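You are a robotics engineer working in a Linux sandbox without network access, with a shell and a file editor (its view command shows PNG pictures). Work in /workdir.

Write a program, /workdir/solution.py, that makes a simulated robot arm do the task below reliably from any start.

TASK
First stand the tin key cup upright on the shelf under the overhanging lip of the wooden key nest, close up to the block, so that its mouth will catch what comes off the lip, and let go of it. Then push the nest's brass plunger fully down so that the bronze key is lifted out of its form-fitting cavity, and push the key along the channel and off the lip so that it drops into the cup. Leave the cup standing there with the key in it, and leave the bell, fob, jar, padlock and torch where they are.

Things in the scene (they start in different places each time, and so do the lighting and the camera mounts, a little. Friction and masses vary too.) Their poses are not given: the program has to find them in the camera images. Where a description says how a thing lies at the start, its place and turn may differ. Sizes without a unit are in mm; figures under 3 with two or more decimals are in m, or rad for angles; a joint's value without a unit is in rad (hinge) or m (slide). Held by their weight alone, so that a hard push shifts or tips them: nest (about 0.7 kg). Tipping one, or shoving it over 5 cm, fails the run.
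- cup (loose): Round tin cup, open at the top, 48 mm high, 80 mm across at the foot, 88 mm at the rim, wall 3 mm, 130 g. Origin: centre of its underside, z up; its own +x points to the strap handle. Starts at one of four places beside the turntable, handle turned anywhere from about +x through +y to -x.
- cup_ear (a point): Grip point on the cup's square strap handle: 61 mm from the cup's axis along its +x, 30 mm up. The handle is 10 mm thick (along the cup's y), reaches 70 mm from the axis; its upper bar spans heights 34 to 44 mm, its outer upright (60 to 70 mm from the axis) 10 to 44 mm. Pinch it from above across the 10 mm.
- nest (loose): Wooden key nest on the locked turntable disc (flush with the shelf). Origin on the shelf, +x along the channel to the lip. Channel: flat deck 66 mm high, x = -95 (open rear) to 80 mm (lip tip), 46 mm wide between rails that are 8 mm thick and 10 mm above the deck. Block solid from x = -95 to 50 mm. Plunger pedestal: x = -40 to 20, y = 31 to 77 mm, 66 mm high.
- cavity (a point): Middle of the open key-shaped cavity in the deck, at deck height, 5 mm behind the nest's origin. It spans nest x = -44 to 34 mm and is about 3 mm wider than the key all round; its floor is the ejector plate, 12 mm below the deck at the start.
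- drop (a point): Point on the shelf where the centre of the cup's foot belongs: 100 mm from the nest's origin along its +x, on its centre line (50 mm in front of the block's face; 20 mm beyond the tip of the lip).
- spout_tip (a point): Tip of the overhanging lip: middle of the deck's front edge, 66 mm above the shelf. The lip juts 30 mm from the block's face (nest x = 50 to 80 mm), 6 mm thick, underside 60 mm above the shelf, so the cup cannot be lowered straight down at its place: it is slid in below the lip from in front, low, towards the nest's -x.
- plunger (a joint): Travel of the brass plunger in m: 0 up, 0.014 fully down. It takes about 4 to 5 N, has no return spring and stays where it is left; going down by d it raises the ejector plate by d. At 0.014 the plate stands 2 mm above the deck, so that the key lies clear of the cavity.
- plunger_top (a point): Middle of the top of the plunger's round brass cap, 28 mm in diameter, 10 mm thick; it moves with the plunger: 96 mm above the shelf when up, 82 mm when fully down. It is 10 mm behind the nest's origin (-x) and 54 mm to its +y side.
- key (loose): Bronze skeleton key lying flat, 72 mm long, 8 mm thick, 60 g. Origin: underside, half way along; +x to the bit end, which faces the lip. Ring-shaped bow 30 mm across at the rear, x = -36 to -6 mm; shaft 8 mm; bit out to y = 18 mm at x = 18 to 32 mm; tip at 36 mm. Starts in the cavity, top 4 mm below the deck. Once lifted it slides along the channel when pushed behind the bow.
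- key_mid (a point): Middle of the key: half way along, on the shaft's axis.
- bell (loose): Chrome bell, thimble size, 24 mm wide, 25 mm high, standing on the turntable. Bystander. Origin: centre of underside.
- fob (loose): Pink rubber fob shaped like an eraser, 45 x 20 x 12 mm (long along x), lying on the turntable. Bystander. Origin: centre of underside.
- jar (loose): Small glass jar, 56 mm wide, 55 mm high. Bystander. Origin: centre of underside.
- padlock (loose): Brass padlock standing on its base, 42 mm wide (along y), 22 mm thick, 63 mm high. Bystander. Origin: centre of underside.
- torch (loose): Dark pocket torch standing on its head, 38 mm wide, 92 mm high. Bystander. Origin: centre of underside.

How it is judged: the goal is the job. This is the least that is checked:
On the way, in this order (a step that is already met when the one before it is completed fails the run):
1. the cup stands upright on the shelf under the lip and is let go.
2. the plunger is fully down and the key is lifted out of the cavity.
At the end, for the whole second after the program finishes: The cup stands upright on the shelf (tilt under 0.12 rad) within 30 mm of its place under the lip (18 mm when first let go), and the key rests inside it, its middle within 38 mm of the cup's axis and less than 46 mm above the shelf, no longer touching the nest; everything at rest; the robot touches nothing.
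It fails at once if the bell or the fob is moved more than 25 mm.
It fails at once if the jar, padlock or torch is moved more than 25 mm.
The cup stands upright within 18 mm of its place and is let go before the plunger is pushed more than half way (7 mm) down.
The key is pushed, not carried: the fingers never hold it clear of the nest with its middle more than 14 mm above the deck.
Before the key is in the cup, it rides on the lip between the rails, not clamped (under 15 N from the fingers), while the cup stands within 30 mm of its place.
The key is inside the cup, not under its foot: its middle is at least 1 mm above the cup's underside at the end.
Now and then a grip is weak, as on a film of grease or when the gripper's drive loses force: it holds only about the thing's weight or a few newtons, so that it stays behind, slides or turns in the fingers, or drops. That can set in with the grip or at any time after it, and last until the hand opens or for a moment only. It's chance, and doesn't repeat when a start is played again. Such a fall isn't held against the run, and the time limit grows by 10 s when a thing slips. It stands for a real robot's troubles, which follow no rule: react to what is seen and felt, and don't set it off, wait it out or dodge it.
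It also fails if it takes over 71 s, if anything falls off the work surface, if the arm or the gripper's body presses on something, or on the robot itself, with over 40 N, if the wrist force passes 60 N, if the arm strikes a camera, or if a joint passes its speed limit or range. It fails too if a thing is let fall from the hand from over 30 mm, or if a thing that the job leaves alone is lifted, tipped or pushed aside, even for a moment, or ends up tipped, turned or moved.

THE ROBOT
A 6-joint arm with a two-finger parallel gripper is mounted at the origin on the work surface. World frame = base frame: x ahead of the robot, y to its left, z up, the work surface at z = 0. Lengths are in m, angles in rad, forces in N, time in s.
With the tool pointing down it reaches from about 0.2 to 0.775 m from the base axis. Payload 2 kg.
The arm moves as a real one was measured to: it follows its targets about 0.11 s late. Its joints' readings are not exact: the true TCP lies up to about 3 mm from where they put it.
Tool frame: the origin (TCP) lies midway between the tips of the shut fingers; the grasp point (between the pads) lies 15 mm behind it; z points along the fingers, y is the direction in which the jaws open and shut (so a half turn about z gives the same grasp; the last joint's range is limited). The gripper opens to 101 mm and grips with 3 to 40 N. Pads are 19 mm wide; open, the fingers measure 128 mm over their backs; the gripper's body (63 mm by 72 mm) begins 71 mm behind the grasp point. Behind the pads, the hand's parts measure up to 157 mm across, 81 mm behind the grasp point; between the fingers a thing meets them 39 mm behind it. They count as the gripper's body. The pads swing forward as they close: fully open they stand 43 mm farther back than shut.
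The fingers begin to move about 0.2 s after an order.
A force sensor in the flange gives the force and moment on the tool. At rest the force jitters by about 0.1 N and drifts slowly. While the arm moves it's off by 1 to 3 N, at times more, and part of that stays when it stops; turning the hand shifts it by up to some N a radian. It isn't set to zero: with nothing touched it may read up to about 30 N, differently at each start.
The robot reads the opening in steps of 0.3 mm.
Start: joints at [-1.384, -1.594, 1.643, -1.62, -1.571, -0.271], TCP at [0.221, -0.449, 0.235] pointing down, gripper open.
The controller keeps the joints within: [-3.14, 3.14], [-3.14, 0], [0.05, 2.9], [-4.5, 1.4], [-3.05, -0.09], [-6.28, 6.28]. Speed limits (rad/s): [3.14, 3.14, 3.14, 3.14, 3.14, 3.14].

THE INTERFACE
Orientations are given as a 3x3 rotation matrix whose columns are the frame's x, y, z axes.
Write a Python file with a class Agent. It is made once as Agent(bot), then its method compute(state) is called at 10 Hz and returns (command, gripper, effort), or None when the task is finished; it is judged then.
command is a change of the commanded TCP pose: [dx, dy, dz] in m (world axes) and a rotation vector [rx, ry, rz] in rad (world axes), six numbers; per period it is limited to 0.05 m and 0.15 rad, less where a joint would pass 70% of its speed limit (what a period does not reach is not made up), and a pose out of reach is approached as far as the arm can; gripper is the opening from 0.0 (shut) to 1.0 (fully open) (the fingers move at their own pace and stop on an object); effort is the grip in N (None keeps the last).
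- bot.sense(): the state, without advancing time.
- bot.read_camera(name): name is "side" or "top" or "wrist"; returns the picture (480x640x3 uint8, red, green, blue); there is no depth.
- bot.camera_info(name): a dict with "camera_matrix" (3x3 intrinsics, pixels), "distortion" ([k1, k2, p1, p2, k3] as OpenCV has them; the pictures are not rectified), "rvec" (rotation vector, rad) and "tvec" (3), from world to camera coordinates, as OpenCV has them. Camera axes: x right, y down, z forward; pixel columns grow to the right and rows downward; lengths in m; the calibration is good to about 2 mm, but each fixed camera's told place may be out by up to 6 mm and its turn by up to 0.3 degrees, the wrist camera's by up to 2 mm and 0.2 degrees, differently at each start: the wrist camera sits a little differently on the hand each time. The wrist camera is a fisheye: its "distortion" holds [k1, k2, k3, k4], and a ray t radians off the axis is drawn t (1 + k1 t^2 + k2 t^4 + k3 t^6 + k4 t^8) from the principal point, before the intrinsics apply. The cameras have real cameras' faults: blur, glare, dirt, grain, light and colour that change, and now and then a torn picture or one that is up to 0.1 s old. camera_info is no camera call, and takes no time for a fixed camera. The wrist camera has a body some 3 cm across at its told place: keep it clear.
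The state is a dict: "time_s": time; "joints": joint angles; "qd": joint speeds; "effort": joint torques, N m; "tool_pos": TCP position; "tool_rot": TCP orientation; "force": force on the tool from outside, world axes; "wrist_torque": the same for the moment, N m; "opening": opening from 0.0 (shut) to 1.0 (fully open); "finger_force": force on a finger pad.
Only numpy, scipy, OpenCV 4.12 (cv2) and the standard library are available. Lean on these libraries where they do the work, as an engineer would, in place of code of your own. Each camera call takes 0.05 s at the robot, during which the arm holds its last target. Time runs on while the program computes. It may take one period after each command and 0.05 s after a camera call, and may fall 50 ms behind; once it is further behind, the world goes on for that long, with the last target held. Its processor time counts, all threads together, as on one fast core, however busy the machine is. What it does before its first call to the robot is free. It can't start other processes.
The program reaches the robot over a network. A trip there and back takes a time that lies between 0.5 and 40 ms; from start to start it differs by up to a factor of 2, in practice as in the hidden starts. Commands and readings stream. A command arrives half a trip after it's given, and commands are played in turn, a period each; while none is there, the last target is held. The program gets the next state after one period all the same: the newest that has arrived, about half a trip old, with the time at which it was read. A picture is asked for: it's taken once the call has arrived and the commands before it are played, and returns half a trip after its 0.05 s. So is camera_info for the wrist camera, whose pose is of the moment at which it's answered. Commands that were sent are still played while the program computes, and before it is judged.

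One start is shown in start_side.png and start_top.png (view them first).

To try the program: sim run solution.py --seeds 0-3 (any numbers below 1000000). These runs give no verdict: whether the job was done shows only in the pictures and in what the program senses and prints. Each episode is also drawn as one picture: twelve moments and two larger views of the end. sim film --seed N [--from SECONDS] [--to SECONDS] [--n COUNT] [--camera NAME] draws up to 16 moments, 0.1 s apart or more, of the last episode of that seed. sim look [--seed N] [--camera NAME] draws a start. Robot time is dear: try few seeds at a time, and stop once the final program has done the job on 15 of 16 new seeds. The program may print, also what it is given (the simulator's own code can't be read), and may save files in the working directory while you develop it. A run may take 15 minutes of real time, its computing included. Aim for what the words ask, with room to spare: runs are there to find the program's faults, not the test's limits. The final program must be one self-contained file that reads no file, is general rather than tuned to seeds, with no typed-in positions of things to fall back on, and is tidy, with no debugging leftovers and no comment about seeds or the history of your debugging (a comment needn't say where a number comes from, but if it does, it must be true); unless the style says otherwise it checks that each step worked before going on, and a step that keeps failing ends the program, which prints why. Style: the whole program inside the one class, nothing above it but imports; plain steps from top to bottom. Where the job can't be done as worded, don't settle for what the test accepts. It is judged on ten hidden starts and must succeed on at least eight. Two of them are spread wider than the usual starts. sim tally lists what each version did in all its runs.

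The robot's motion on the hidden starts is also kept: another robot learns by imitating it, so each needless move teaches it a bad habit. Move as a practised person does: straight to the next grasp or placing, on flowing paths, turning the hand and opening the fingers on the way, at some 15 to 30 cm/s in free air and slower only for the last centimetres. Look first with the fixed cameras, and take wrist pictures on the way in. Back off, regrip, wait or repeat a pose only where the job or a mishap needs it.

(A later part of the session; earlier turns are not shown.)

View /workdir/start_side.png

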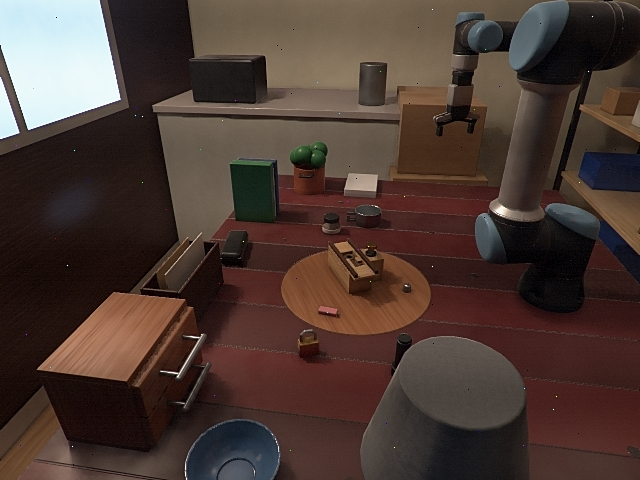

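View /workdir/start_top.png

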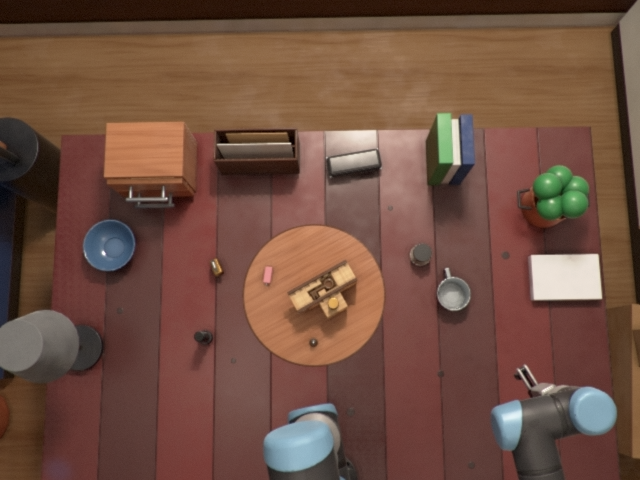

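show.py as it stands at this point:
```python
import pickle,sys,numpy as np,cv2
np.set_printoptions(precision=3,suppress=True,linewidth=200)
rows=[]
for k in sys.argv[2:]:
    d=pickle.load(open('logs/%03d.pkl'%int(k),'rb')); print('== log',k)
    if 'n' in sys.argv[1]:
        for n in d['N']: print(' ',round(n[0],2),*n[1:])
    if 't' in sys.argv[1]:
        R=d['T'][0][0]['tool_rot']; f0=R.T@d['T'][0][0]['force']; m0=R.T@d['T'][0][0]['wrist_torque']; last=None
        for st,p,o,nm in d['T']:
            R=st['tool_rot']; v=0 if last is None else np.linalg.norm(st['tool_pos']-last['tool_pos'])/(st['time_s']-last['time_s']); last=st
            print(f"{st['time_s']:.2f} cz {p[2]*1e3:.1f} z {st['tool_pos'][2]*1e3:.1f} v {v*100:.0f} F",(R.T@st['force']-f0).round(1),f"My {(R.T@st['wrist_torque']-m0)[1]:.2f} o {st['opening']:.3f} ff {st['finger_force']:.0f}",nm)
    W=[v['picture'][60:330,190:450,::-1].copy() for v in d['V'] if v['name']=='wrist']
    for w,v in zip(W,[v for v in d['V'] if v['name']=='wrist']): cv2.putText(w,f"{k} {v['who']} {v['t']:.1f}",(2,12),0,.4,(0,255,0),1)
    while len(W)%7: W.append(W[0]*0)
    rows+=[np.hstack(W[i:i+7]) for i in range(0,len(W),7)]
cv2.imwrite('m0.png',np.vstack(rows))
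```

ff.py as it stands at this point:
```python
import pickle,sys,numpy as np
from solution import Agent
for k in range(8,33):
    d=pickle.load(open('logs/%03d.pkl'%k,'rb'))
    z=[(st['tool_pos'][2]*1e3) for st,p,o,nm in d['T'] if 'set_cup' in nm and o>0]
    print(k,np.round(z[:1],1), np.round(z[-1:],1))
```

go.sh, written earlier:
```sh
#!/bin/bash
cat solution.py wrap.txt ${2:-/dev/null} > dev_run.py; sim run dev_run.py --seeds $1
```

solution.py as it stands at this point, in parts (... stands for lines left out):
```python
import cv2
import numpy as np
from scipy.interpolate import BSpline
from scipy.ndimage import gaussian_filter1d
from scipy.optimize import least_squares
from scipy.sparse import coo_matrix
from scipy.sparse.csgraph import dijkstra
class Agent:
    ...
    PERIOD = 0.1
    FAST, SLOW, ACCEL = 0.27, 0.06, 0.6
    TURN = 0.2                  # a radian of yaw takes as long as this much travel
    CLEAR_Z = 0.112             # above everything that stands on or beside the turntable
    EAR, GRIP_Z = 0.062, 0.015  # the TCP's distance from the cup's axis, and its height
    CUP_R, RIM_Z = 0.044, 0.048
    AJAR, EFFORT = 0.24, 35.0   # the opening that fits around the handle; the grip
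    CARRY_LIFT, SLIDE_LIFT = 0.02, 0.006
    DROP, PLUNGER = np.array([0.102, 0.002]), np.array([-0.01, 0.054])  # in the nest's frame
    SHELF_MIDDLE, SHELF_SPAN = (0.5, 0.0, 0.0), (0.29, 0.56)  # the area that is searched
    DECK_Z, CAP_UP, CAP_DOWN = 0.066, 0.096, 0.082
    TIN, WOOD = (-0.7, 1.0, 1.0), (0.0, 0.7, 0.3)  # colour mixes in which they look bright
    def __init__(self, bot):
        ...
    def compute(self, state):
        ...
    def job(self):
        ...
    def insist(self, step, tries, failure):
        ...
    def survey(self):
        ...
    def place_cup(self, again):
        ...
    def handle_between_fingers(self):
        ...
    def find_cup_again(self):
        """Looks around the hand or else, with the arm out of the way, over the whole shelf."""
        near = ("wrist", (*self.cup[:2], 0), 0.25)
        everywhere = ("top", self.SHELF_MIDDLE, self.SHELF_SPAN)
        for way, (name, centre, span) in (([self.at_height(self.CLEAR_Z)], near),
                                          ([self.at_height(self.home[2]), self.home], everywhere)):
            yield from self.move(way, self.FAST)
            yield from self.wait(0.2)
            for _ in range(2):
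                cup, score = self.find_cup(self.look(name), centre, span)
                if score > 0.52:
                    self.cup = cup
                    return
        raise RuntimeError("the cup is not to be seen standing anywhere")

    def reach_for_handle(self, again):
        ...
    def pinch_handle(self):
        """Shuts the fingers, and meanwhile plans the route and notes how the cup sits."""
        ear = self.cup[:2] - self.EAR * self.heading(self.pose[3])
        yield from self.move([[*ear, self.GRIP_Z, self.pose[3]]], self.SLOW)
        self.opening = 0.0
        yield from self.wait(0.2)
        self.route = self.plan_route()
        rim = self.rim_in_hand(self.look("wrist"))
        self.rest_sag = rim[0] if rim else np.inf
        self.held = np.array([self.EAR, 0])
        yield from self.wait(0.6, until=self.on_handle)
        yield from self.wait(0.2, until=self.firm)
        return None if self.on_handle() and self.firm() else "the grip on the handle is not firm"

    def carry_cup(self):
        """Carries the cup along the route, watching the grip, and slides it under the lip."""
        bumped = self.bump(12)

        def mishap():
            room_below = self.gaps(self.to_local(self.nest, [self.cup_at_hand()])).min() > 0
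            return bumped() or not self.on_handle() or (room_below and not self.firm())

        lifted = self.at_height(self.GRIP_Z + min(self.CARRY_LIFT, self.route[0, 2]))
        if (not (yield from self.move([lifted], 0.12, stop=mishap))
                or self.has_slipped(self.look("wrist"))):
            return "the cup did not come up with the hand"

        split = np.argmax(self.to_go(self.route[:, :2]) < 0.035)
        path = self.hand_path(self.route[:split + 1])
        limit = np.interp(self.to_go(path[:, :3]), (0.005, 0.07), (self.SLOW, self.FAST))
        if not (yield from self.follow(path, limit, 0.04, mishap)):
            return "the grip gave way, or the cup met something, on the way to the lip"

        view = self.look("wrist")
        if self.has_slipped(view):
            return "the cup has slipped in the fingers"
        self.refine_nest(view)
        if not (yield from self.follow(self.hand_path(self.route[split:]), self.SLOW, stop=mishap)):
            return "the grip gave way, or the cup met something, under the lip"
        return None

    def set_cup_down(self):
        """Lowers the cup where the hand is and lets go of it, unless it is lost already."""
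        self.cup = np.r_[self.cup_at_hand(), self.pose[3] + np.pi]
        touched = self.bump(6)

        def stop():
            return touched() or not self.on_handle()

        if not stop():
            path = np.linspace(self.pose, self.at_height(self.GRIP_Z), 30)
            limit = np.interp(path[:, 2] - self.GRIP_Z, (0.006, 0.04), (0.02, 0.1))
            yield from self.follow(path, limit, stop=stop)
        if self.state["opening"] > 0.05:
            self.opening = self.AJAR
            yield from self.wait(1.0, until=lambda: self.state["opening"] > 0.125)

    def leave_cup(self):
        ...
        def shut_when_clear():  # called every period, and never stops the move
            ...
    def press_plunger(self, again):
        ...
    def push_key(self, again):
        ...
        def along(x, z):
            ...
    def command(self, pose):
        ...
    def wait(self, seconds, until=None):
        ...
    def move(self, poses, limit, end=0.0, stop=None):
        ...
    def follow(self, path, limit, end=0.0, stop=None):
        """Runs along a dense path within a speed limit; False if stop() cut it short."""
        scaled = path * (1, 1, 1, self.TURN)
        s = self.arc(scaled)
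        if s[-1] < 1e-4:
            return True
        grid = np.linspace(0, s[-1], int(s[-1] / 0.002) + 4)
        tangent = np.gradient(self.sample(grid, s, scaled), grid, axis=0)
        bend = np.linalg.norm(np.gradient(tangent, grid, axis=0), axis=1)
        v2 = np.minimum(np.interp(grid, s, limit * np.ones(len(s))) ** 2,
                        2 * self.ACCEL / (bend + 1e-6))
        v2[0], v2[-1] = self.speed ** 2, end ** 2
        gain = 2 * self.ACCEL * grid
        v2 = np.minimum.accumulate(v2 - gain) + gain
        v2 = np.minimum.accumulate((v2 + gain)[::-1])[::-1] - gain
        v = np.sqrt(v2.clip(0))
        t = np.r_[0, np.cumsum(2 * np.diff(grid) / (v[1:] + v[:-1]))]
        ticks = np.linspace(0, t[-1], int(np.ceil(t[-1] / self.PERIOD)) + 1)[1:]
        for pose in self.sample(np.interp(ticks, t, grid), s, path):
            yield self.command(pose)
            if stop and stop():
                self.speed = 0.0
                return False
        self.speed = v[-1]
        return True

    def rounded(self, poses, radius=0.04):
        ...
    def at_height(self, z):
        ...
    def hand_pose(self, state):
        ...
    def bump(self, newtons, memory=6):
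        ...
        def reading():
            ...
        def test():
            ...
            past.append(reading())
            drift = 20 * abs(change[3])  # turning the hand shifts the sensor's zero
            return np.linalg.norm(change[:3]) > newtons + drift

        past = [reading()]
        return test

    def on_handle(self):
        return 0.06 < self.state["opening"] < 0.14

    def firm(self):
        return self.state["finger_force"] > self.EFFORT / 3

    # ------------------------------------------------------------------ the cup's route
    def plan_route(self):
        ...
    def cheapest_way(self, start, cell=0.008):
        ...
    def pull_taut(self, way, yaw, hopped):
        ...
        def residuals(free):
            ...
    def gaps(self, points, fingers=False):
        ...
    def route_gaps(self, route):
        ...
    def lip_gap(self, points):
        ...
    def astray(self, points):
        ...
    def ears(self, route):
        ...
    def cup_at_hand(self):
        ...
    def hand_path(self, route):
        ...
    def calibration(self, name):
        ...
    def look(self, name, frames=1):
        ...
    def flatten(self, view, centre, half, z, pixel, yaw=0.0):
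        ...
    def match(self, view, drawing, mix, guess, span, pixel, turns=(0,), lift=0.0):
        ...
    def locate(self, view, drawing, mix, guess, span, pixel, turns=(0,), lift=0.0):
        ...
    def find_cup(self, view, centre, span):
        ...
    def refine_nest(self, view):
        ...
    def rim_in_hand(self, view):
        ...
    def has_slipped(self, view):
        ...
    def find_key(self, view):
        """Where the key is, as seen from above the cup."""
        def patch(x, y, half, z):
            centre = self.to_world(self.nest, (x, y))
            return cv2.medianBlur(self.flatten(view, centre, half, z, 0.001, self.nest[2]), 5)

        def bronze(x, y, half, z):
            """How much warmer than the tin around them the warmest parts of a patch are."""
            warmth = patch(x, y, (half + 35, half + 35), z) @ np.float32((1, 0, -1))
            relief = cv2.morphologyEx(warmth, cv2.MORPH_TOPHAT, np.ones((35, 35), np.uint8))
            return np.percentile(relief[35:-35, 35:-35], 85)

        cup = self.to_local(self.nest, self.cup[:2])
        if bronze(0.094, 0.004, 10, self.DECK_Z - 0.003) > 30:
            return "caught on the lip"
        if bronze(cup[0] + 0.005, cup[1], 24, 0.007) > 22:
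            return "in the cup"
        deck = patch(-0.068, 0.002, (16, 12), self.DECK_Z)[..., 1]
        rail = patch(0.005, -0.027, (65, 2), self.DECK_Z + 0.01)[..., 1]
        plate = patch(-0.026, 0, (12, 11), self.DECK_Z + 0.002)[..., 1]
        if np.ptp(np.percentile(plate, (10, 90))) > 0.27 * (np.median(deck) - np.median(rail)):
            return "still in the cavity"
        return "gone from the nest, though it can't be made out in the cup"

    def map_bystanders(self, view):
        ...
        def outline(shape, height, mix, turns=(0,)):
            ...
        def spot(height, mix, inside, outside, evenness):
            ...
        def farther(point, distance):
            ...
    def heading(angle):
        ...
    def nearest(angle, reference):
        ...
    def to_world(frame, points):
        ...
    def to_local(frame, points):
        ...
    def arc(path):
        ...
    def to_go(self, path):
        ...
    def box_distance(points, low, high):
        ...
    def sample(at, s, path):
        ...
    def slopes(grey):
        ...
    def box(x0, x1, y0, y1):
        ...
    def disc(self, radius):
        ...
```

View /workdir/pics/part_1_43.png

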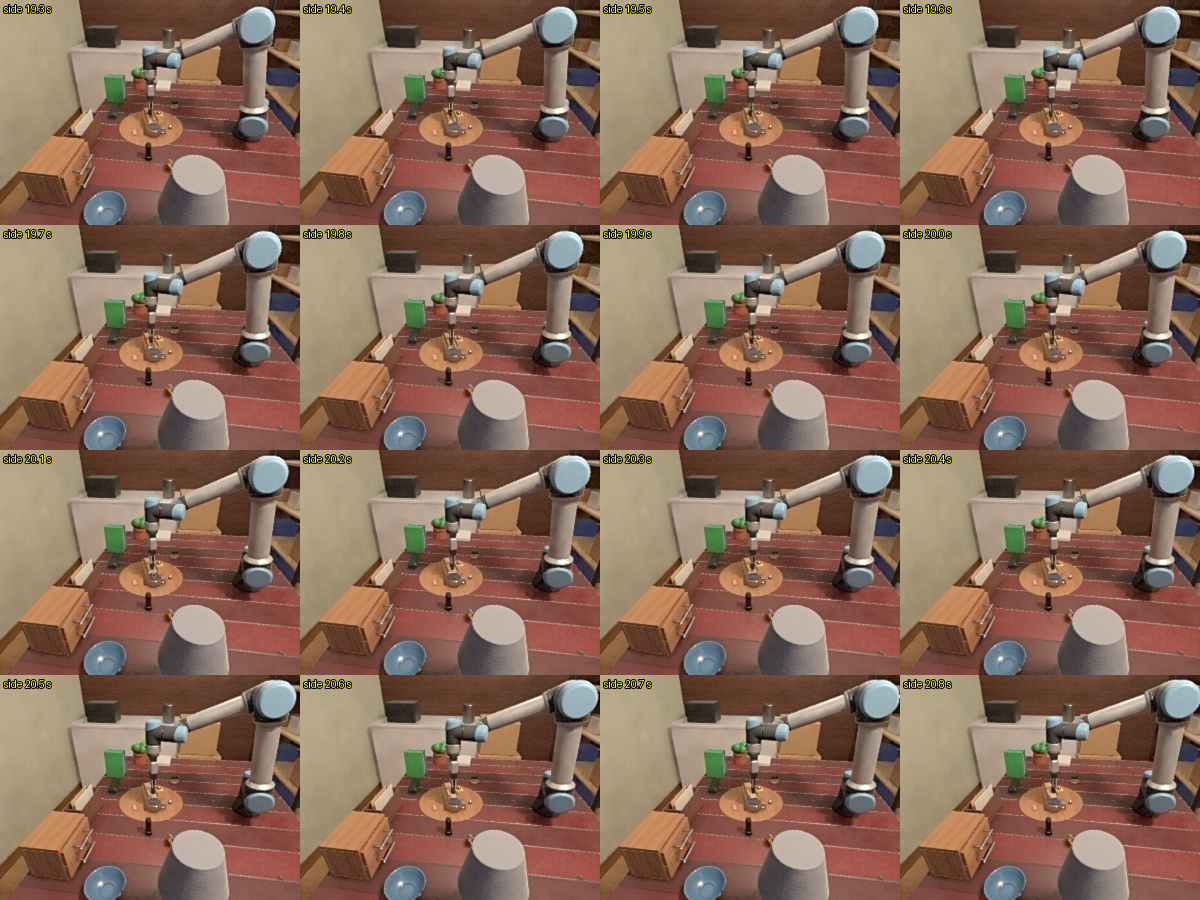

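```bash
cd /workdir && cp x3.txt x4.txt && cat >> x4.txt <<'E'
    def find_cup(s,view,centre,span):
        c,sc=super().find_cup(view,centre,span)
        return c,(0 if view['model'] is cv2.fisheye else sc)
E
./go.sh 46 x4.txt; python3 show.py n 33; python3 ver.py 33; sim tally | tail -2
```

```text
seed 46: ran (33.71 s, 0.18 s of it while the program computed)
  peaks (forces smoothed over 0.04 s; joint_speed as a share of its limit): {'wrist_N': 58.65, 'joint_speed': 0.44}
  printed:
    10.4 s: the grip gave way, or the cup met something, on the way to the lip
    Done: the key is gone from the nest, though it can't be made out in the cup.
    job ended at 29.6
    log 33
seed 46 drawn, picture: /workdir/pics/film_39_46.png
1 run
== log 33
  0.28 survey score 0.54 moved [  95. -130.] 100.0
  0.34 survey score 0.57 moved [-1.2 -1.3] -3.0
  0.34 find_cup score 0.83 moved [ 42.5 312.5] 0.0
  0.34 find_cup score 0.87 moved [0. 0.] 300.0
  0.39 find_cup score 0.85 moved [ 0. -1.] 0.0
  4.95 reach_for_handle score 0.87 moved [-3.  3.] 2.0
  6.03 in hand (np.float64(2.7), array([60.1, -1.2]))
  6.62 in hand (np.float64(2.9), array([60.3,  1.1]))
  10.5 in hand (np.float64(10.5), array([76.9,  2. ]))
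  11.59 find_cup score 0.80 moved [ 17.5 -12.5] 0.0
  11.59 find_cup score 0.73 moved [0. 0.] 138.0
  11.59 find_cup score 0.74 moved [0. 0.] -2.0
  11.68 find_cup score 0.79 moved [ 17.5 -12.5] 0.0
  11.68 find_cup score 0.73 moved [0. 0.] 138.0
  11.68 find_cup score 0.74 moved [0. 0.] -2.0
  15.16 find_cup score 0.76 moved [87.5  0. ] 0.0
  15.16 find_cup score 0.71 moved [0. 0.] 138.0
  15.16 find_cup score 0.74 moved [ 0. -1.] -2.0
  18.05 reach_for_handle score 0.72 moved [1. 3.] 0.0
  19.13 in hand (np.float64(5.1), array([61.3, -0.7]))
  19.62 in hand (np.float64(5.7), array([60.6,  0. ]))
  20.31 in hand (np.float64(5.4), array([59.8, -0.4]))
  20.31 refine_nest score 0.63 moved [3.8 0. ] 0.0
  24.19 refine_nest score 0.51 moved [-1.2  1.3] 0.0
  24.19 leave_cup score 0.51 moved [-1.  1.] 0.0
  24.19 cup in nest [101.9  -0.4]
33 moved ['0.5(0.97)', '1.8(0.68)', '0.0(1.00)', '0.5(0.97)', '0.0(1.00)'] nest [1. 0. 0.] cup [105.   -0.6] minff 0 lift 7
version 18, dev_run.py: 1 runs, on seeds 46; peak wrist force 59 N, highest fall 21 mm, largest shift of a thing to be left alone 0 mm
The program as it stands hasn't run.
```

```bash
cd /workdir && python3 show.py t 33 | awk '$1>5.8 && $1<12.2'; python3 show.py t 33 | awk '$1>24 && $1<26.5'
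```

```bash
cd /workdir && sim film --seed 46 --from 7.5 --to 11.3 --n 16 --camera wrist
```

```text
5.85 cz 15.0 z 16.4 v 4 F [-15.2   6.5   0.3] My 0.01 o 0.241 ff 0 place_cup/pinch_handle
5.95 cz 15.0 z 15.2 v 1 F [-14.3   6.6  -0.3] My 0.01 o 0.241 ff 0 place_cup/pinch_handle
6.13 cz 17.6 z 15.1 v 0 F [-13.9   5.4  -4. ] My 0.22 o 0.090 ff 32 place_cup/carry_cup/carry_cup/move
6.23 cz 25.0 z 15.3 v 0 F [-14.1   7.2  -0.7] My 0.08 o 0.090 ff 32 place_cup/carry_cup/carry_cup/move
6.33 cz 32.4 z 16.8 v 2 F [-15.7   6.4   2.2] My -0.07 o 0.090 ff 31 place_cup/carry_cup/carry_cup/move
6.43 cz 35.0 z 22.2 v 5 F [-15.7   5.8   2.1] My -0.07 o 0.090 ff 31 place_cup/carry_cup/carry_cup/move
6.53 cz 35.0 z 29.2 v 7 F [-15.3   6.4   2.2] My -0.06 o 0.090 ff 31 place_cup/carry_cup/carry_cup
6.72 cz 35.0 z 34.6 v 3 F [-15.1   7.    1.9] My -0.05 o 0.090 ff 31 place_cup/carry_cup/carry_cup
6.82 cz 35.0 z 34.9 v 1 F [-15.    6.8   1.9] My -0.02 o 0.090 ff 31 place_cup/carry_cup/carry_cup
6.92 cz 35.0 z 34.9 v 2 F [-14.7   6.7   2.5] My -0.01 o 0.090 ff 31 place_cup/carry_cup/carry_cup
7.02 cz 35.0 z 34.9 v 4 F [-15.3   4.7   1.4] My -0.02 o 0.090 ff 31 place_cup/carry_cup/carry_cup
7.12 cz 35.0 z 34.9 v 6 F [-15.7   4.7   1.2] My -0.02 o 0.090 ff 31 place_cup/carry_cup/carry_cup
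7.22 cz 35.0 z 34.9 v 7 F [-14.9   3.2   1.9] My -0.05 o 0.090 ff 31 place_cup/carry_cup/carry_cup
7.32 cz 35.0 z 34.9 v 8 F [-15.7   3.   -1.1] My -0.07 o 0.090 ff 31 place_cup/carry_cup/carry_cup
7.42 cz 35.0 z 34.9 v 7 F [-15.    2.9  -0.1] My -0.08 o 0.090 ff 31 place_cup/carry_cup/carry_cup
7.52 cz 35.0 z 34.9 v 6 F [-14.5   1.1   0.4] My -0.08 o 0.090 ff 31 place_cup/carry_cup/carry_cup
7.62 cz 35.0 z 34.9 v 6 F [-14.6   0.5   2.4] My -0.08 o 0.090 ff 31 place_cup/carry_cup/carry_cup
7.72 cz 35.0 z 34.9 v 5 F [-13.   -1.8   1. ] My -0.08 o 0.090 ff 31 place_cup/carry_cup/carry_cup
7.82 cz 35.0 z 34.8 v 5 F [-12.9  -0.8   0.5] My -0.09 o 0.090 ff 31 place_cup/carry_cup/carry_cup
7.92 cz 35.0 z 34.9 v 5 F [-13.6  -3.   -2.7] My -0.00 o 0.162 ff 0 place_cup/carry_cup/carry_cup
8.02 cz 35.0 z 35.0 v 5 F [-11.7  -3.5  -0.2] My -0.01 o 0.286 ff 0 place_cup/carry_cup/carry_cup
8.12 cz 35.0 z 35.0 v 5 F [-10.3  -3.6   0.8] My -0.01 o 0.299 ff 0 place_cup/carry_cup/carry_cup
8.22 cz 35.0 z 35.0 v 6 F [-10.6  -2.   -0.6] My -0.09 o 0.299 ff 0 place_cup/carry_cup/carry_cup
8.32 cz 35.0 z 35.0 v 7 F [-10.6  -4.3  -1.7] My -0.14 o 0.230 ff 0 place_cup/carry_cup/carry_cup
8.42 cz 35.0 z 35.2 v 8 F [-8.1 -3.6 -2.6] My 0.07 o 0.114 ff 16 place_cup/carry_cup/carry_cup
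8.52 cz 35.0 z 35.3 v 9 F [-9.  -1.4 -4.1] My -0.09 o 0.072 ff 33 place_cup/carry_cup/carry_cup
8.62 cz 34.2 z 35.3 v 10 F [-6.6 -2.7 -3. ] My -0.25 o 0.072 ff 33 place_cup/carry_cup/carry_cup
8.72 cz 32.1 z 35.3 v 11 F [-5.6 -3.5 -3.7] My -0.27 o 0.072 ff 33 place_cup/carry_cup/carry_cup
8.82 cz 30.1 z 34.8 v 11 F [-5.6 -2.5 -6.2] My -0.35 o 0.072 ff 33 place_cup/carry_cup/carry_cup
8.92 cz 28.2 z 33.6 v 12 F [-4.9 -2.8 -7.5] My -0.49 o 0.072 ff 34 place_cup/carry_cup/carry_cup
9.02 cz 26.5 z 31.9 v 13 F [ -7.1  -2.3 -11. ] My -0.53 o 0.072 ff 34 place_cup/carry_cup/carry_cup
9.12 cz 25.1 z 30.0 v 13 F [ -4.7  -2.7 -11.5] My -0.48 o 0.072 ff 34 place_cup/carry_cup/carry_cup
9.22 cz 24.0 z 28.2 v 12 F [-3.9 -2.9 -9.7] My -0.41 o 0.072 ff 34 place_cup/carry_cup/carry_cup
9.32 cz 23.0 z 26.6 v 11 F [-3.  -0.8 -8.3] My -0.35 o 0.072 ff 34 place_cup/carry_cup/carry_cup
9.42 cz 22.2 z 25.5 v 9 F [ -4.1  -1.4 -15.3] My -0.69 o 0.072 ff 35 place_cup/carry_cup/carry_cup
9.52 cz 21.5 z 25.1 v 7 F [ -5.3  -2.2 -22.6] My -1.02 o 0.072 ff 36 place_cup/carry_cup/carry_cup
9.62 cz 21.5 z 24.8 v 6 F [ -5.8  -2.3 -28.9] My -1.36 o 0.072 ff 37 place_cup
9.72 cz 21.5 z 24.5 v 5 F [ -5.8  -1.9 -33. ] My -1.54 o 0.072 ff 37 place_cup
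9.82 cz 21.5 z 24.5 v 2 F [ -6.4  -1.8 -34.7] My -1.59 o 0.072 ff 38 place_cup
9.92 cz 20.7 z 24.5 v 0 F [ -5.9  -2.3 -34.9] My -1.64 o 0.072 ff 38 place_cup/set_cup_down
10.02 cz 19.1 z 24.5 v 0 F [ -6.9  -2.4 -36.2] My -1.80 o 0.072 ff 38 place_cup/set_cup_down
10.12 cz 19.1 z 24.2 v 0 F [ -8.7  -1.4 -44.7] My -2.35 o 0.072 ff 39 place_cup/set_cup_down
10.22 cz 19.1 z 23.7 v 1 F [-10.7   0.5 -55.4] My -3.04 o 0.072 ff 40 place_cup/set_cup_down
10.32 cz 19.1 z 23.6 v 0 F [-11.9   1.3 -57.9] My -3.28 o 0.072 ff 41 place_cup/set_cup_down
10.42 cz 22.1 z 20.9 v 4 F [-0.4  0.2  0.5] My -0.07 o 0.143 ff 0 place_cup/find_cup_again/move
10.60 cz 30.8 z 19.3 v 1 F [0.5 0.7 0.5] My -0.02 o 0.241 ff 0 place_cup/find_cup_again/move
10.70 cz 45.3 z 21.3 v 2 F [0.2 0.4 0.8] My -0.02 o 0.241 ff 0 place_cup/find_cup_again/move
10.80 cz 65.6 z 27.9 v 7 F [0.2 0.9 1.7] My -0.02 o 0.241 ff 0 place_cup/find_cup_again/move
10.90 cz 85.9 z 40.1 v 12 F [-0.2  2.1 -0.3] My -0.03 o 0.241 ff 0 place_cup/find_cup_again/move
11.00 cz 100.4 z 57.8 v 18 F [-0.4  1.7  0.2] My -0.03 o 0.241 ff 0 place_cup/find_cup_again/move
11.10 cz 109.0 z 77.6 v 20 F [ 1.2 -0.2  0.5] My -0.03 o 0.241 ff 0 place_cup/find_cup_again/move
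11.20 cz 112.0 z 94.0 v 16 F [-0.1  1.7 -1.6] My -0.03 o 0.241 ff 0 place_cup/find_cup_again/move
11.30 cz 112.0 z 105.0 v 11 F [-0.1  0.7  0.1] My -0.02 o 0.241 ff 0 place_cup/find_cup_again
11.40 cz 112.0 z 110.3 v 5 F [ 0.7  0.  -0.5] My -0.03 o 0.241 ff 0 place_cup/find_cup_again
11.50 cz 115.0 z 111.8 v 1 F [ 0.2  0.5 -0.1] My -0.02 o 0.241 ff 0 place_cup/find_cup_again/move
11.78 cz 123.7 z 112.1 v 0 F [ 0.4  0.2 -0.1] My -0.02 o 0.241 ff 0 place_cup/find_cup_again/move
11.88 cz 138.4 z 114.2 v 2 F [ 0.7 -0.1  0.9] My -0.02 o 0.241 ff 0 place_cup/find_cup_again/move
11.97 cz 158.9 z 120.9 v 7 F [1.1 0.9 0.9] My -0.03 o 0.241 ff 0 place_cup/find_cup_again/move
12.07 cz 184.7 z 133.2 v 12 F [0.1 1.2 0. ] My -0.02 o 0.241 ff 0 place_cup/find_cup_again/move
12.18 cz 209.3 z 151.3 v 18 F [1.  0.7 1.3] My -0.03 o 0.241 ff 0 place_cup/find_cup_again/move
24.01 cz 108.0 z 113.8 v 7 F [-1.5 10.   0.5] My -0.01 o -0.000 ff 0 place_cup/leave_cup
24.11 cz 105.6 z 109.5 v 4 F [-1.8 10.4 -0.4] My -0.00 o -0.000 ff 0 press_plunger/move
24.29 cz 101.6 z 107.9 v 1 F [-1.8  9.8 -0.6] My -0.01 o -0.000 ff 0 press_plunger/move
24.39 cz 97.4 z 106.4 v 2 F [-1.7  9.9 -0.7] My -0.00 o -0.000 ff 0 press_plunger/move
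24.49 cz 93.3 z 103.0 v 3 F [-1.1  9.5 -0.4] My -0.02 o -0.000 ff 0 press_plunger/move
24.59 cz 89.1 z 99.1 v 4 F [-1.3  9.2 -0.3] My -0.02 o -0.000 ff 0 press_plunger/move
24.69 cz 86.0 z 94.9 v 4 F [-2.3  9.7 -4.1] My -0.26 o 0.000 ff 2 press_plunger/move
24.79 cz 85.0 z 91.1 v 4 F [-2.6  8.7 -5. ] My -0.44 o 0.000 ff 2 press_plunger/move
24.89 cz 84.1 z 87.7 v 3 F [-2.4  8.6 -4.3] My -0.23 o 0.000 ff 2 press_plunger/move
24.99 cz 83.1 z 85.9 v 2 F [-2.6  9.4 -4.6] My -0.28 o 0.000 ff 2 press_plunger/move
25.09 cz 82.2 z 84.8 v 1 F [-2.6  9.7 -4.6] My -0.32 o 0.000 ff 2 press_plunger/move
25.19 cz 81.2 z 83.8 v 1 F [-2.7  8.8 -4.2] My -0.33 o 0.000 ff 2 press_plunger/move
25.29 cz 80.3 z 82.9 v 1 F [-2.6  8.6 -4. ] My -0.34 o 0.000 ff 2 press_plunger/move
25.39 cz 79.3 z 81.9 v 1 F [-1.9  9.3 -4.6] My -0.34 o 0.000 ff 2 press_plunger/move
25.49 cz 82.2 z 81.2 v 1 F [ -6.4   6.9 -16.4] My -1.57 o 0.000 ff 8 push_key/move
25.59 cz 88.8 z 81.2 v 0 F [ -6.4   6.7 -19.3] My -1.64 o 0.000 ff 9 push_key/move
25.69 cz 91.8 z 81.9 v 1 F [-1.6  9.4  0.1] My -0.03 o -0.000 ff 0 push_key/move
25.79 cz 93.0 z 86.3 v 5 F [-2.5  8.4 -0.1] My -0.12 o -0.000 ff 0 push_key/move
25.89 cz 93.2 z 90.4 v 8 F [-2.7  9.4 -0.9] My -0.10 o -0.000 ff 0 push_key/move
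25.99 cz 92.7 z 92.5 v 13 F [-2.8  8.7  0.6] My -0.04 o -0.000 ff 0 push_key/move
26.09 cz 90.9 z 93.2 v 15 F [-1.2  9.8 -0.9] My -0.02 o -0.000 ff 0 push_key/move
26.19 cz 86.2 z 93.0 v 15 F [-0.8 10.6 -0.3] My -0.01 o -0.000 ff 0 push_key/move
26.29 cz 78.2 z 91.5 v 14 F [ 0.2  9.4 -0.3] My 0.06 o -0.000 ff 0 push_key/move
26.39 cz 71.5 z 87.7 v 10 F [-1.  10.9 -1.2] My 0.09 o -0.000 ff 0 push_key
26.49 cz 70.2 z 81.2 v 7 F [-2.5 10.6 -0.3] My 0.03 o -0.000 ff 0 push_key
```

```text
picture: /workdir/pics/part_2_46.png
```

```bash
cd /workdir && cat > ff.py <<'E'
import pickle,sys,numpy as np
for k in range(9,int(sys.argv[1])):
    d=pickle.load(open('logs/%03d.pkl'%k,'rb')); T=d['T']
    P=[i for i,t in enumerate(T) if 'pinch' in t[3]]
    runs=np.split(P,np.where(np.diff(P)>1)[0]+1)
    for r in runs:
        i=r[-1]+1; f0=np.median([T[j][0]['force'][2] for j in range(r[0]-2,r[0]+2)]); C=[]
        while 'carry_cup' in T[i][3]: C.append(T[i][0]); i+=1
        S=[]
        while 'set_cup' in T[i][3]: S.append(T[i][0]); i+=1
        if len(C)<3: continue
        fz=np.array([c['force'][2] for c in C])-f0; o=np.array([c['opening'] for c in C])
        print(k,len(C),'fz first %.1f  range %.1f %.1f last %.1f'%(fz[0],fz[2:].min(),fz[2:].max(),fz[-1]),'open',o[0].round(3),o[1:].min().round(3),o[1:].max().round(3),'set',np.round([c['force'][2]-f0 for c in S],1))
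E
python3 ff.py 34
```

```text
9 37 fz first 2.5  range -4.5 -0.6 last -1.4 open 0.087 0.087 0.087 set [-3.  -1.9 -1.6 -1.5 -1.  -1.4 -0.4  2.4]
10 61 fz first 3.2  range -3.0 0.4 last -0.1 open 0.09 0.09 0.09 set [-1.6 -1.3 -1.4 -1.4 -1.  -1.2 -0.9 -0.8]
11 49 fz first 3.9  range -4.1 0.1 last -1.3 open 0.09 0.09 0.09 set [-1.7 -1.4 -1.6 -1.3 -1.1 -1.5 -1.5  2. ]
12 62 fz first 0.2  range -3.8 0.8 last -1.1 open 0.241 0.09 0.09 set [ 0.1 -0.7 -0.7 -1.   0.2 -0.2  0.1  1.9]
13 47 fz first -0.3  range -4.4 0.4 last -1.9 open 0.241 0.09 0.09 set [-2.1 -1.7 -1.6 -2.3 -1.6 -1.7 -0.8  1.2]
14 42 fz first 0.3  range -3.1 0.3 last -1.2 open 0.241 0.09 0.09 set [-1.7 -1.  -1.3 -1.1 -0.6 -0.9  0.1  2.7]
15 39 fz first 4.5  range -3.6 -0.3 last -2.5 open 0.09 0.09 0.09 set [-1.9 -1.8 -1.6 -1.1 -0.4 -0.8  1.5  3.6]
16 66 fz first -0.8  range -4.5 -0.2 last -2.0 open 0.241 0.09 0.09 set [-1.6 -2.  -2.4 -2.3 -1.9 -1.6 -1.1  1. ]
17 47 fz first 3.9  range -2.9 0.9 last -0.7 open 0.09 0.09 0.09 set [-1.5 -1.3 -1.6 -1.1 -1.  -0.5  2.3  3.8]
18 35 fz first 3.8  range -3.2 0.5 last -2.0 open 0.087 0.087 0.087 set [-1.9 -1.7 -0.9 -0.8 -1.3 -1.   1.4  3.8]
19 41 fz first 4.6  range -4.4 4.0 last 3.1 open 0.09 0.09 0.09 set [3.3 3.5 3.6 3.7 3.5 4.1 4.  6.9]
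20 40 fz first 5.1  range -3.1 1.8 last -0.9 open 0.09 0.09 0.09 set [-0.4 -0.6 -0.3 -0.3 -0.4 -0.4  4.4  5.1]
21 51 fz first 4.6  range -3.0 1.0 last -1.2 open 0.09 0.09 0.09 set [-0.6  0.2 -1.  -1.4 -0.8 -0.9 -0.5  2.1]
22 39 fz first 4.5  range -3.9 0.3 last -1.0 open 0.09 0.09 0.09 set [-0.1 -0.9 -0.6 -0.2 -0.2 -0.4  3.7  4.1]
23 66 fz first -0.4  range -3.8 -0.3 last -2.5 open 0.241 0.09 0.09 set [-0.6 -0.8 -1.8 -1.7 -1.7 -1.  -0.9  1.5]
24 41 fz first 5.3  range -2.8 1.1 last -1.1 open 0.09 0.09 0.09 set [-0.3 -0.7 -0.6 -0.7 -1.  -0.7  4.1  5. ]
25 66 fz first -0.7  range -3.6 0.1 last -2.7 open 0.241 0.09 0.09 set [-1.7 -1.5 -2.3 -2.3 -2.1 -1.2 -1.3  1. ]
26 4 fz first 4.3  range -1.2 -0.7 last -0.7 open 0.09 0.098 0.098 set [-0.7 -1.   0.1  0.9  0.1 -0.1  0.2 -0.2  0.6  0.6  7.1  8.1]
26 34 fz first -0.0  range -6.8 -4.1 last -4.3 open 0.09 0.09 0.09 set [-5.5 -5.4 -4.9 -5.  -5.1 -5.4 -4.8 -3.3]
27 40 fz first 3.6  range -3.0 4.5 last 4.5 open 0.09 0.09 0.098 set [ 4.3  4.1  4.   3.9  3.9 10.3 11.4]
27 6 fz first -1.7  range -6.0 -5.6 last -5.6 open 0.087 0.087 0.098 set [-5.  -5.2 -5.4 -4.7 -5.6 -5.4 -4.9]
27 12 fz first 2.6  range -2.3 -0.7 last -1.4 open 0.087 0.087 0.087 set [-1.2 -1.3 -1.8 -1.1 -1.7 -1.3 -0.9  1.9]
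28 55 fz first 4.6  range -2.8 6.6 last 5.1 open 0.09 0.085 0.098 set [ 4.9  4.8  4.4  4.8  4.7 15.3 19.7 20.5]
29 15 fz first 2.9  range -3.4 -0.7 last -0.7 open 0.09 0.09 0.09 set [-2.8 -0.7  0.   1.3]
29 34 fz first 5.0  range -2.0 0.2 last -1.1 open 0.09 0.09 0.09 set [-0.9 -1.  -0.8 -0.3 -0.2 -0.5  3.9  6.1]
30 23 fz first 2.6  range -3.5 0.4 last -1.1 open 0.09 0.09 0.299 set []
31 51 fz first 3.5  range -2.9 0.1 last -0.9 open 0.09 0.09 0.09 set [-1.9 -1.3 -0.9 -1.4 -0.8 -1.2 -0.6 -0.3]
31 20 fz first 3.9  range -2.6 -1.3 last -1.8 open 0.09 0.09 0.09 set [-1.2 -1.3 -1.2 -1.3 -1.  -0.2  0.8  3.1]
32 24 fz first 2.8  range -2.9 0.3 last -0.4 open 0.09 0.003 0.299 set []
32 32 fz first 5.0  range -2.7 0.4 last 0.4 open 0.09 0.09 0.093 set [ 0.1 -0.3  0.4 -0.1  0.2  0.1  2.1  2.3]
33 34 fz first 4.2  range -2.4 22.8 last 22.8 open 0.09 0.072 0.299 set []
33 22 fz first 3.9  range -2.2 -0.5 last -0.9 open 0.09 0.09 0.09 set [-1.2 -1.2 -1.5 -1.2 -0.7 -0.8  0.7  2.9]
```

```bash
cd /workdir && python3 - <<'E'
s=open('solution.py').read()
def rep(a,b):
    global s
    assert s.count(a)==1,a
    s=s.replace(a,b)
rep('''        yield from self.wait(0.2)
        self.route = self.plan_route()
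''','''        yield from self.wait(0.2)
        self.free_force = self.state["force"][2]  # the fingers have not begun to move yet
        self.route = self.plan_route()
''')
rep('''        bumped = self.bump(12)

        def mishap():
            room_below = self.gaps(self.to_local(self.nest, [self.cup_at_hand()])).min() > 0
            return bumped() or not self.on_handle() or (room_below and not self.firm())
''','''        bumped, snug = self.bump(12), 0.0

        def mishap():
            room_below = self.gaps(self.to_local(self.nest, [self.cup_at_hand()])).min() > 0
            sliding = not self.firm() or self.state["opening"] < snug - 0.01
            return bumped() or self.leaning() or not self.on_handle() or (room_below and sliding)
''')
rep('''            return "the cup did not come up with the hand"

''','''            return "the cup did not come up with the hand"
        snug = self.state["opening"]

''')
rep('''        touched = self.bump(6)

        def stop():
            return touched() or not self.on_handle()

        if not stop():
            path = np.linspace(self.pose, self.at_height(self.GRIP_Z), 30)
            limit = np.interp(path[:, 2] - self.GRIP_Z, (0.006, 0.04), (0.02, 0.1))
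            yield from self.follow(path, limit, stop=stop)
''','''        if self.on_handle() and not self.leaning():
            path = np.linspace(self.pose, self.at_height(self.GRIP_Z), 30)
            limit = np.interp(path[:, 2] - self.GRIP_Z, (0.022, 0.05), (0.02, 0.1))
            yield from self.follow(path, limit, stop=lambda: self.leaning() or not self.on_handle())
''')
rep('''            if stop and stop():
                self.speed = 0.0
''','''            if stop and stop():
                # The arm lags behind, so what it has yet to do of a way down is taken back.
                yield self.command(self.at_height(max(self.pose[2], self.state["tool_pos"][2])))
                self.speed = 0.0
''')
rep('''    def on_handle(self):
''','''    def leaning(self):
        """Whether the hand, not being on its way up, presses the held cup onto something."""
        return (self.state["force"][2] > self.free_force + 6
                and self.pose[2] < self.state["tool_pos"][2] + 0.001)

    def on_handle(self):
''')
open('solution.py','w').write(s)
E
cp x3.txt x5.txt; cat >> x5.txt <<'E'
    def compute(s,st):
        if 1.4<s.age()<9 and s.opening==0 and not hasattr(s,'fin'): st=dict(st,opening=max(st['opening'],.09))
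        if s.opening>0 and s.age()>2: s.fin=1
        return super().compute(st)
E
./go.sh 46 x5.txt; python3 show.py t 34 | awk '$1>7.7 && $1<13.2'; python3 ver.py 34; sim tally | tail -2
```

```text
seed 46: ran (28.67 s, 0.22 s of it while the program computed)
  peaks (forces smoothed over 0.04 s; joint_speed as a share of its limit): {'wrist_N': 20.82, 'joint_speed': 0.44}
  printed:
    9.9 s: the grip gave way, or the cup met something, on the way to the lip
    Done: the key is gone from the nest, though it can't be made out in the cup.
    job ended at 24.5
seed 46 drawn, picture: /workdir/pics/film_40_46.png
1 run
version 19, dev_run.py: 1 runs, on seeds 46; peak wrist force 21 N, highest fall 13 mm, largest shift of a thing to be left alone 0 mm
The program as it stands hasn't run.
Traceback (most recent call last):
  File "/workdir/show.py", line 5, in <module>
    d=pickle.load(open('logs/%03d.pkl'%int(k),'rb')); print('== log',k)
                  ~~~~^^^^^^^^^^^^^^^^^^^^^^^^^^^^^
FileNotFoundError: [Errno 2] No such file or directory: 'logs/034.pkl'
Traceback (most recent call last):
  File "/workdir/ver.py", line 6, in <module>
    d=pickle.load(open('logs/%03d.pkl'%int(k),'rb'))
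                  ~~~~^^^^^^^^^^^^^^^^^^^^^^^^^^^^^
FileNotFoundError: [Errno 2] No such file or directory: 'logs/034.pkl'
```

```bash
cd /workdir && cat kt.py; cat > kt2.py <<'E'
import pickle,sys,numpy as np,cv2
from solution import Agent
a=Agent(None); T=[]
for k in range(9,34):
    d=pickle.load(open('logs/%03d.pkl'%k,'rb'))
    for v in [v for v in d['V'] if v['who']=='push_key']:
        v['model']=cv2.fisheye; a.nest=v['nest']; a.cup=v['cup']
        def patch(x,y,half,z): return cv2.medianBlur(a.flatten(v,a.to_world(a.nest,(x,y)),half,z,.001,a.nest[2]),5)
        def bronze(x,y,half,z,f):
            w=f(patch(x,y,(half+35,half+35),z)); r=cv2.morphologyEx(w,cv2.MORPH_TOPHAT,np.ones((35,35),np.uint8)); return np.percentile(r[35:-35,35:-35],85)
        cup=a.to_local(a.nest,a.cup[:2]); f1=lambda p:p@np.float32((1,0,-1)); f2=lambda p:100*np.log(p+15)@np.float32((1,0,-1))
        deck=np.median(patch(-.068,.002,(16,12),.066)[...,1]); tin=np.median(patch(cup[0]+.005,cup[1],(24,24),.007))
        print(k,'deck %3.0f tin %3.0f'%(deck,tin),'lip %3.0f cup %3.0f | log lip %3.0f cup %3.0f'%(bronze(.094,.004,10,.063,f1),bronze(cup[0]+.005,cup[1],24,.007,f1),bronze(.094,.004,10,.063,f2),bronze(cup[0]+.005,cup[1],24,.007,f2)),a.find_key(v))
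        f=a.flatten(v,a.to_world(a.nest,(.1,.005)),(70,70),.007,.0009,a.nest[2])[...,::-1]; f=(f*min(4,200/deck)).clip(0,255).astype(np.uint8).copy(); cv2.putText(f,str(k),(5,20),0,.6,(0,255,0),2); T.append(f)
while len(T)%10: T.append(T[0]*0)
cv2.imwrite('m1.png',np.vstack([np.hstack(T[i:i+10]) for i in range(0,len(T),10)]))
E
python3 kt2.py
```

View /workdir/m1.png

```text
import pickle,sys,numpy as np,cv2,time
from solution import Agent
a=Agent(None)
for k in sys.argv[1:]:
    d=pickle.load(open('logs/%03d.pkl'%int(k),'rb'))
    v=[v for v in d['V'] if v['name']=='wrist'][-1]; a.nest=v['nest']; a.cup=v['cup']; v['model']=cv2.fisheye
    r=a.find_key(v); print(k,np.round(getattr(a,'dbg',0)),r)
9 deck 255 tin 158 lip   4 cup  40 | log lip   2 cup  29 in the cup
10 deck 236 tin 123 lip   4 cup  57 | log lip   2 cup  42 in the cup
11 deck 249 tin 114 lip   6 cup  41 | log lip   7 cup  52 in the cup
12 deck 251 tin 154 lip   2 cup  66 | log lip   1 cup  46 in the cup
13 deck 255 tin 127 lip   7 cup  50 | log lip   5 cup  50 in the cup
14 deck 255 tin 230 lip  16 cup  73 | log lip   6 cup  37 in the cup
15 deck 255 tin  95 lip   3 cup  36 | log lip   3 cup  45 in the cup
16 deck 255 tin 116 lip  58 cup  13 | log lip  55 cup  11 caught on the lip
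17 deck 255 tin 136 lip   2 cup  62 | log lip   5 cup  42 in the cup
18 deck 194 tin  83 lip   8 cup  37 | log lip   4 cup  47 in the cup
19 deck 255 tin 255 lip  83 cup   5 | log lip  53 cup   2 caught on the lip
19 deck 255 tin 255 lip  84 cup   5 | log lip  53 cup   2 caught on the lip
19 deck 255 tin 255 lip  87 cup   5 | log lip  55 cup   2 caught on the lip
19 deck 255 tin 255 lip  86 cup   5 | log lip  55 cup   2 caught on the lip
19 deck 255 tin 255 lip  84 cup   3 | log lip  54 cup   1 caught on the lip
19 deck 255 tin 255 lip  84 cup   5 | log lip  54 cup   2 caught on the lip
20 deck 218 tin 110 lip   2 cup  59 | log lip   2 cup  52 in the cup
21 deck 182 tin  49 lip   2 cup  26 | log lip   5 cup  51 in the cup
22 deck 241 tin 130 lip   3 cup  44 | log lip   2 cup  48 in the cup
23 deck 255 tin  98 lip   3 cup  37 | log lip   3 cup  43 in the cup
24 deck 255 tin 255 lip  87 cup   3 | log lip  55 cup   1 caught on the lip
24 deck 255 tin 255 lip  87 cup   3 | log lip  54 cup   1 caught on the lip
24 deck 255 tin 163 lip   7 cup  61 | log lip   3 cup  47 in the cup
25 deck 255 tin 117 lip  59 cup   6 | log lip  54 cup   4 caught on the lip
25 deck 255 tin 116 lip  59 cup   5 | log lip  54 cup   4 caught on the lip
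25 deck 255 tin 101 lip   3 cup  30 | log lip   2 cup  35 in the cup
26 deck 255 tin 189 lip   5 cup  82 | log lip   3 cup  44 in the cup
27 deck 255 tin 133 lip  15 cup  63 | log lip   9 cup  48 in the cup
28 deck 230 tin 123 lip   3 cup  36 | log lip   2 cup  52 in the cup
29 deck 251 tin  91 lip   2 cup  48 | log lip   1 cup  46 in the cup
31 deck  67 tin   8 lip   2 cup   7 | log lip   4 cup  34 gone from the nest, though it can't be made out in the cup
31 deck  67 tin   8 lip   2 cup   7 | log lip   5 cup  33 gone from the nest, though it can't be made out in the cup
32 deck 249 tin 151 lip   4 cup  60 | log lip   2 cup  49 in the cup
33 deck  67 tin   7 lip   5 cup   7 | log lip  20 cup  32 gone from the nest, though it can't be made out in the cup
33 deck  67 tin   7 lip   5 cup   6 | log lip  17 cup  32 gone from the nest, though it can't be made out in the cup
```

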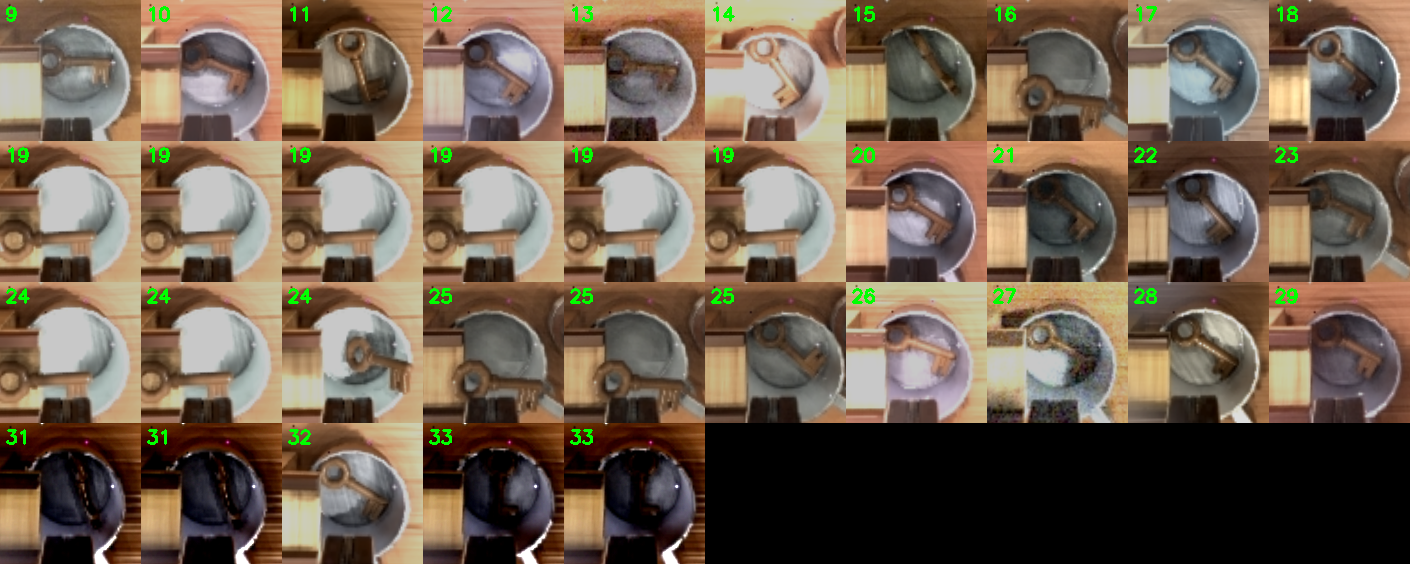

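```bash
cd /workdir && python3 - <<'E'
s=open('solution.py').read()
def rep(a,b):
    global s
    assert s.count(a)==1,a
    s=s.replace(a,b)
rep("warmth = patch(x, y, (half + 35, half + 35), z) @ np.float32((1, 0, -1))","warmth = np.log(patch(x, y, (half + 35, half + 35), z) + 15) @ np.float32((1, 0, -1))")
rep("self.DECK_Z - 0.003) > 30:","self.DECK_Z - 0.003) > 0.35:")
rep("24, 0.007) > 22:","24, 0.007) > 0.2:")
open('solution.py','w').write(s)
E
python3 kt.py $(seq 9 29) 31 32 33 | tr '\n' ';'; awk 'length>100' solution.py; sim run solution.py --seeds 1000-1003; sim tally | tail -2
```

```text
9 0 in the cup;10 0 in the cup;11 0 in the cup;12 0 in the cup;13 0 in the cup;14 0 in the cup;15 0 in the cup;16 0 caught on the lip;17 0 in the cup;18 0 in the cup;19 0 caught on the lip;20 0 in the cup;21 0 in the cup;22 0 in the cup;23 0 in the cup;24 0 in the cup;25 0 in the cup;26 0 in the cup;27 0 in the cup;28 0 in the cup;29 0 in the cup;31 0 in the cup;32 0 in the cup;33 0 in the cup;seed 1000: ran (20.02 s, 0.53 s of it while the program computed)
  peaks (forces smoothed over 0.04 s; joint_speed as a share of its limit): {'wrist_N': 20.04, 'joint_speed': 0.3}
  printed:
    Done: the key is in the cup.
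seed 1001: ran (17.84 s, 0.17 s of it while the program computed)
  peaks (forces smoothed over 0.04 s; joint_speed as a share of its limit): {'wrist_N': 23.77, 'joint_speed': 0.34}
  printed:
    Done: the key is gone from the nest, though it can't be made out in the cup.
seed 1002: ran (17.54 s, 0.16 s of it while the program computed)
  peaks (forces smoothed over 0.04 s; joint_speed as a share of its limit): {'wrist_N': 25.02, 'joint_speed': 0.36}
  printed:
    Done: the key is in the cup.
seed 1003: ran (20.72 s, 0.18 s of it while the program computed)
  peaks (forces smoothed over 0.04 s; joint_speed as a share of its limit): {'wrist_N': 20.38, 'joint_speed': 0.27}
  printed:
    7.7 s: the cup did not come up with the hand
    Done: the key is in the cup.
seed 1000 drawn, picture: /workdir/pics/film_44_1000.png
seed 1001 drawn, picture: /workdir/pics/film_44_1001.png
seed 1002 drawn, picture: /workdir/pics/film_44_1002.png
seed 1003 drawn, picture: /workdir/pics/film_44_1003.png
4 run
version 19, dev_run.py: 1 runs, on seeds 46; peak wrist force 21 N, highest fall 13 mm, largest shift of a thing to be left alone 0 mm
version 20, solution.py as it stands: 4 runs, on seeds 1000-1003; peak wrist force 25 N, highest fall 14 mm, largest shift of a thing to be left alone 0 mm
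```

View /workdir/pics/film_44_1001.png

```bash
cd /workdir && sim film --seed 1001 --from 16.6 --to 18.8 --n 4 --camera wrist; sim film --help
```

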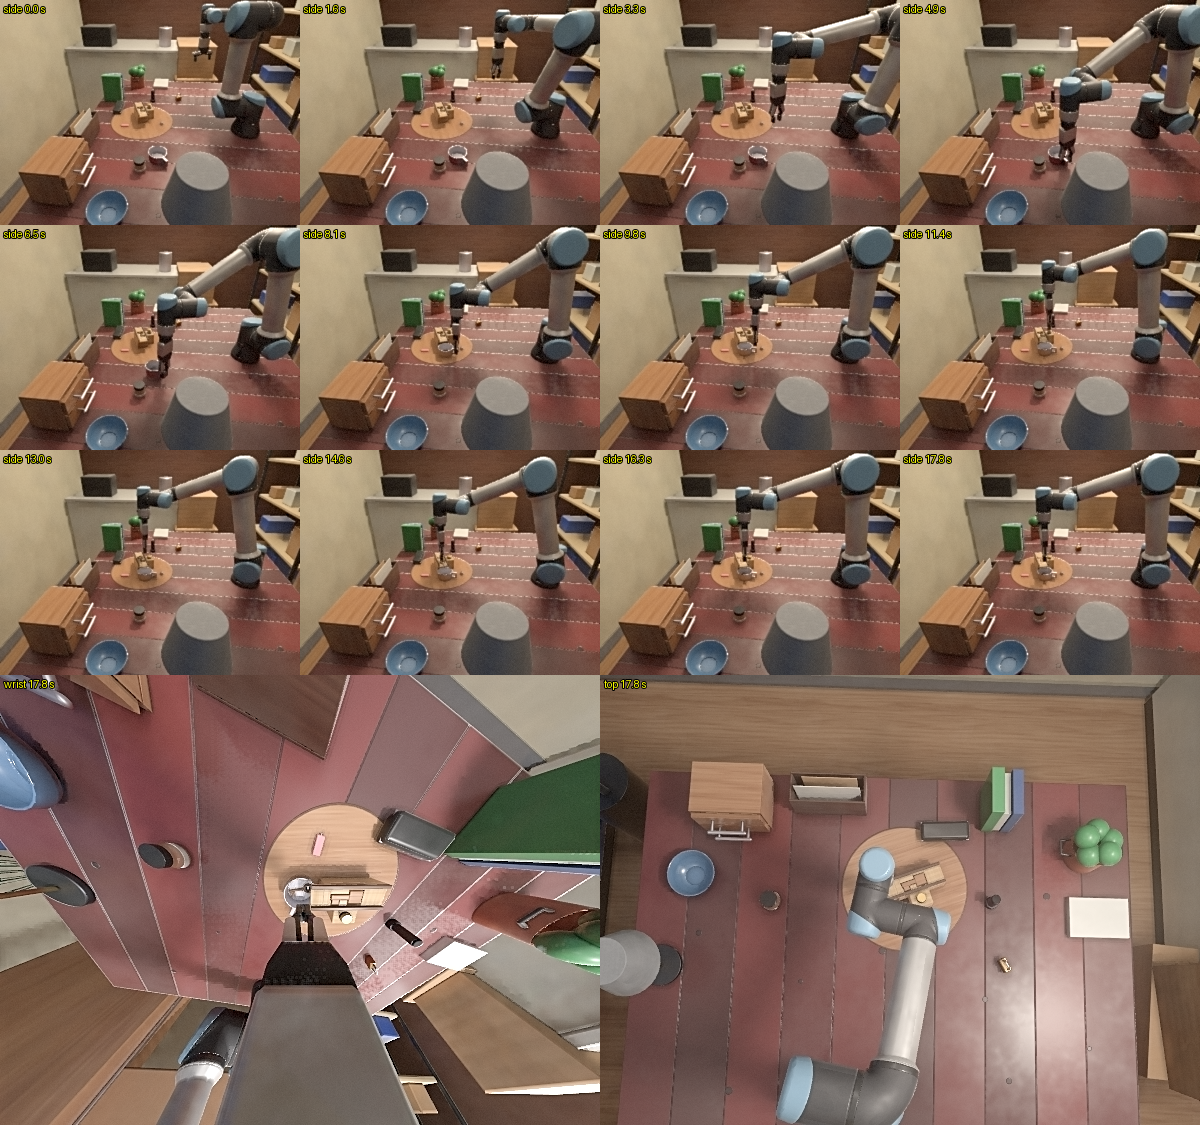

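```text
picture: /workdir/pics/part_3_1001.png
usage: sim film [-h] [--seed SEED] [--from START] [--to STOP] [--n N]
                [--camera CAMERA]

options:
  -h, --help       show this help message and exit
  --seed SEED
  --from START
  --to STOP
  --n N
  --camera CAMERA
```

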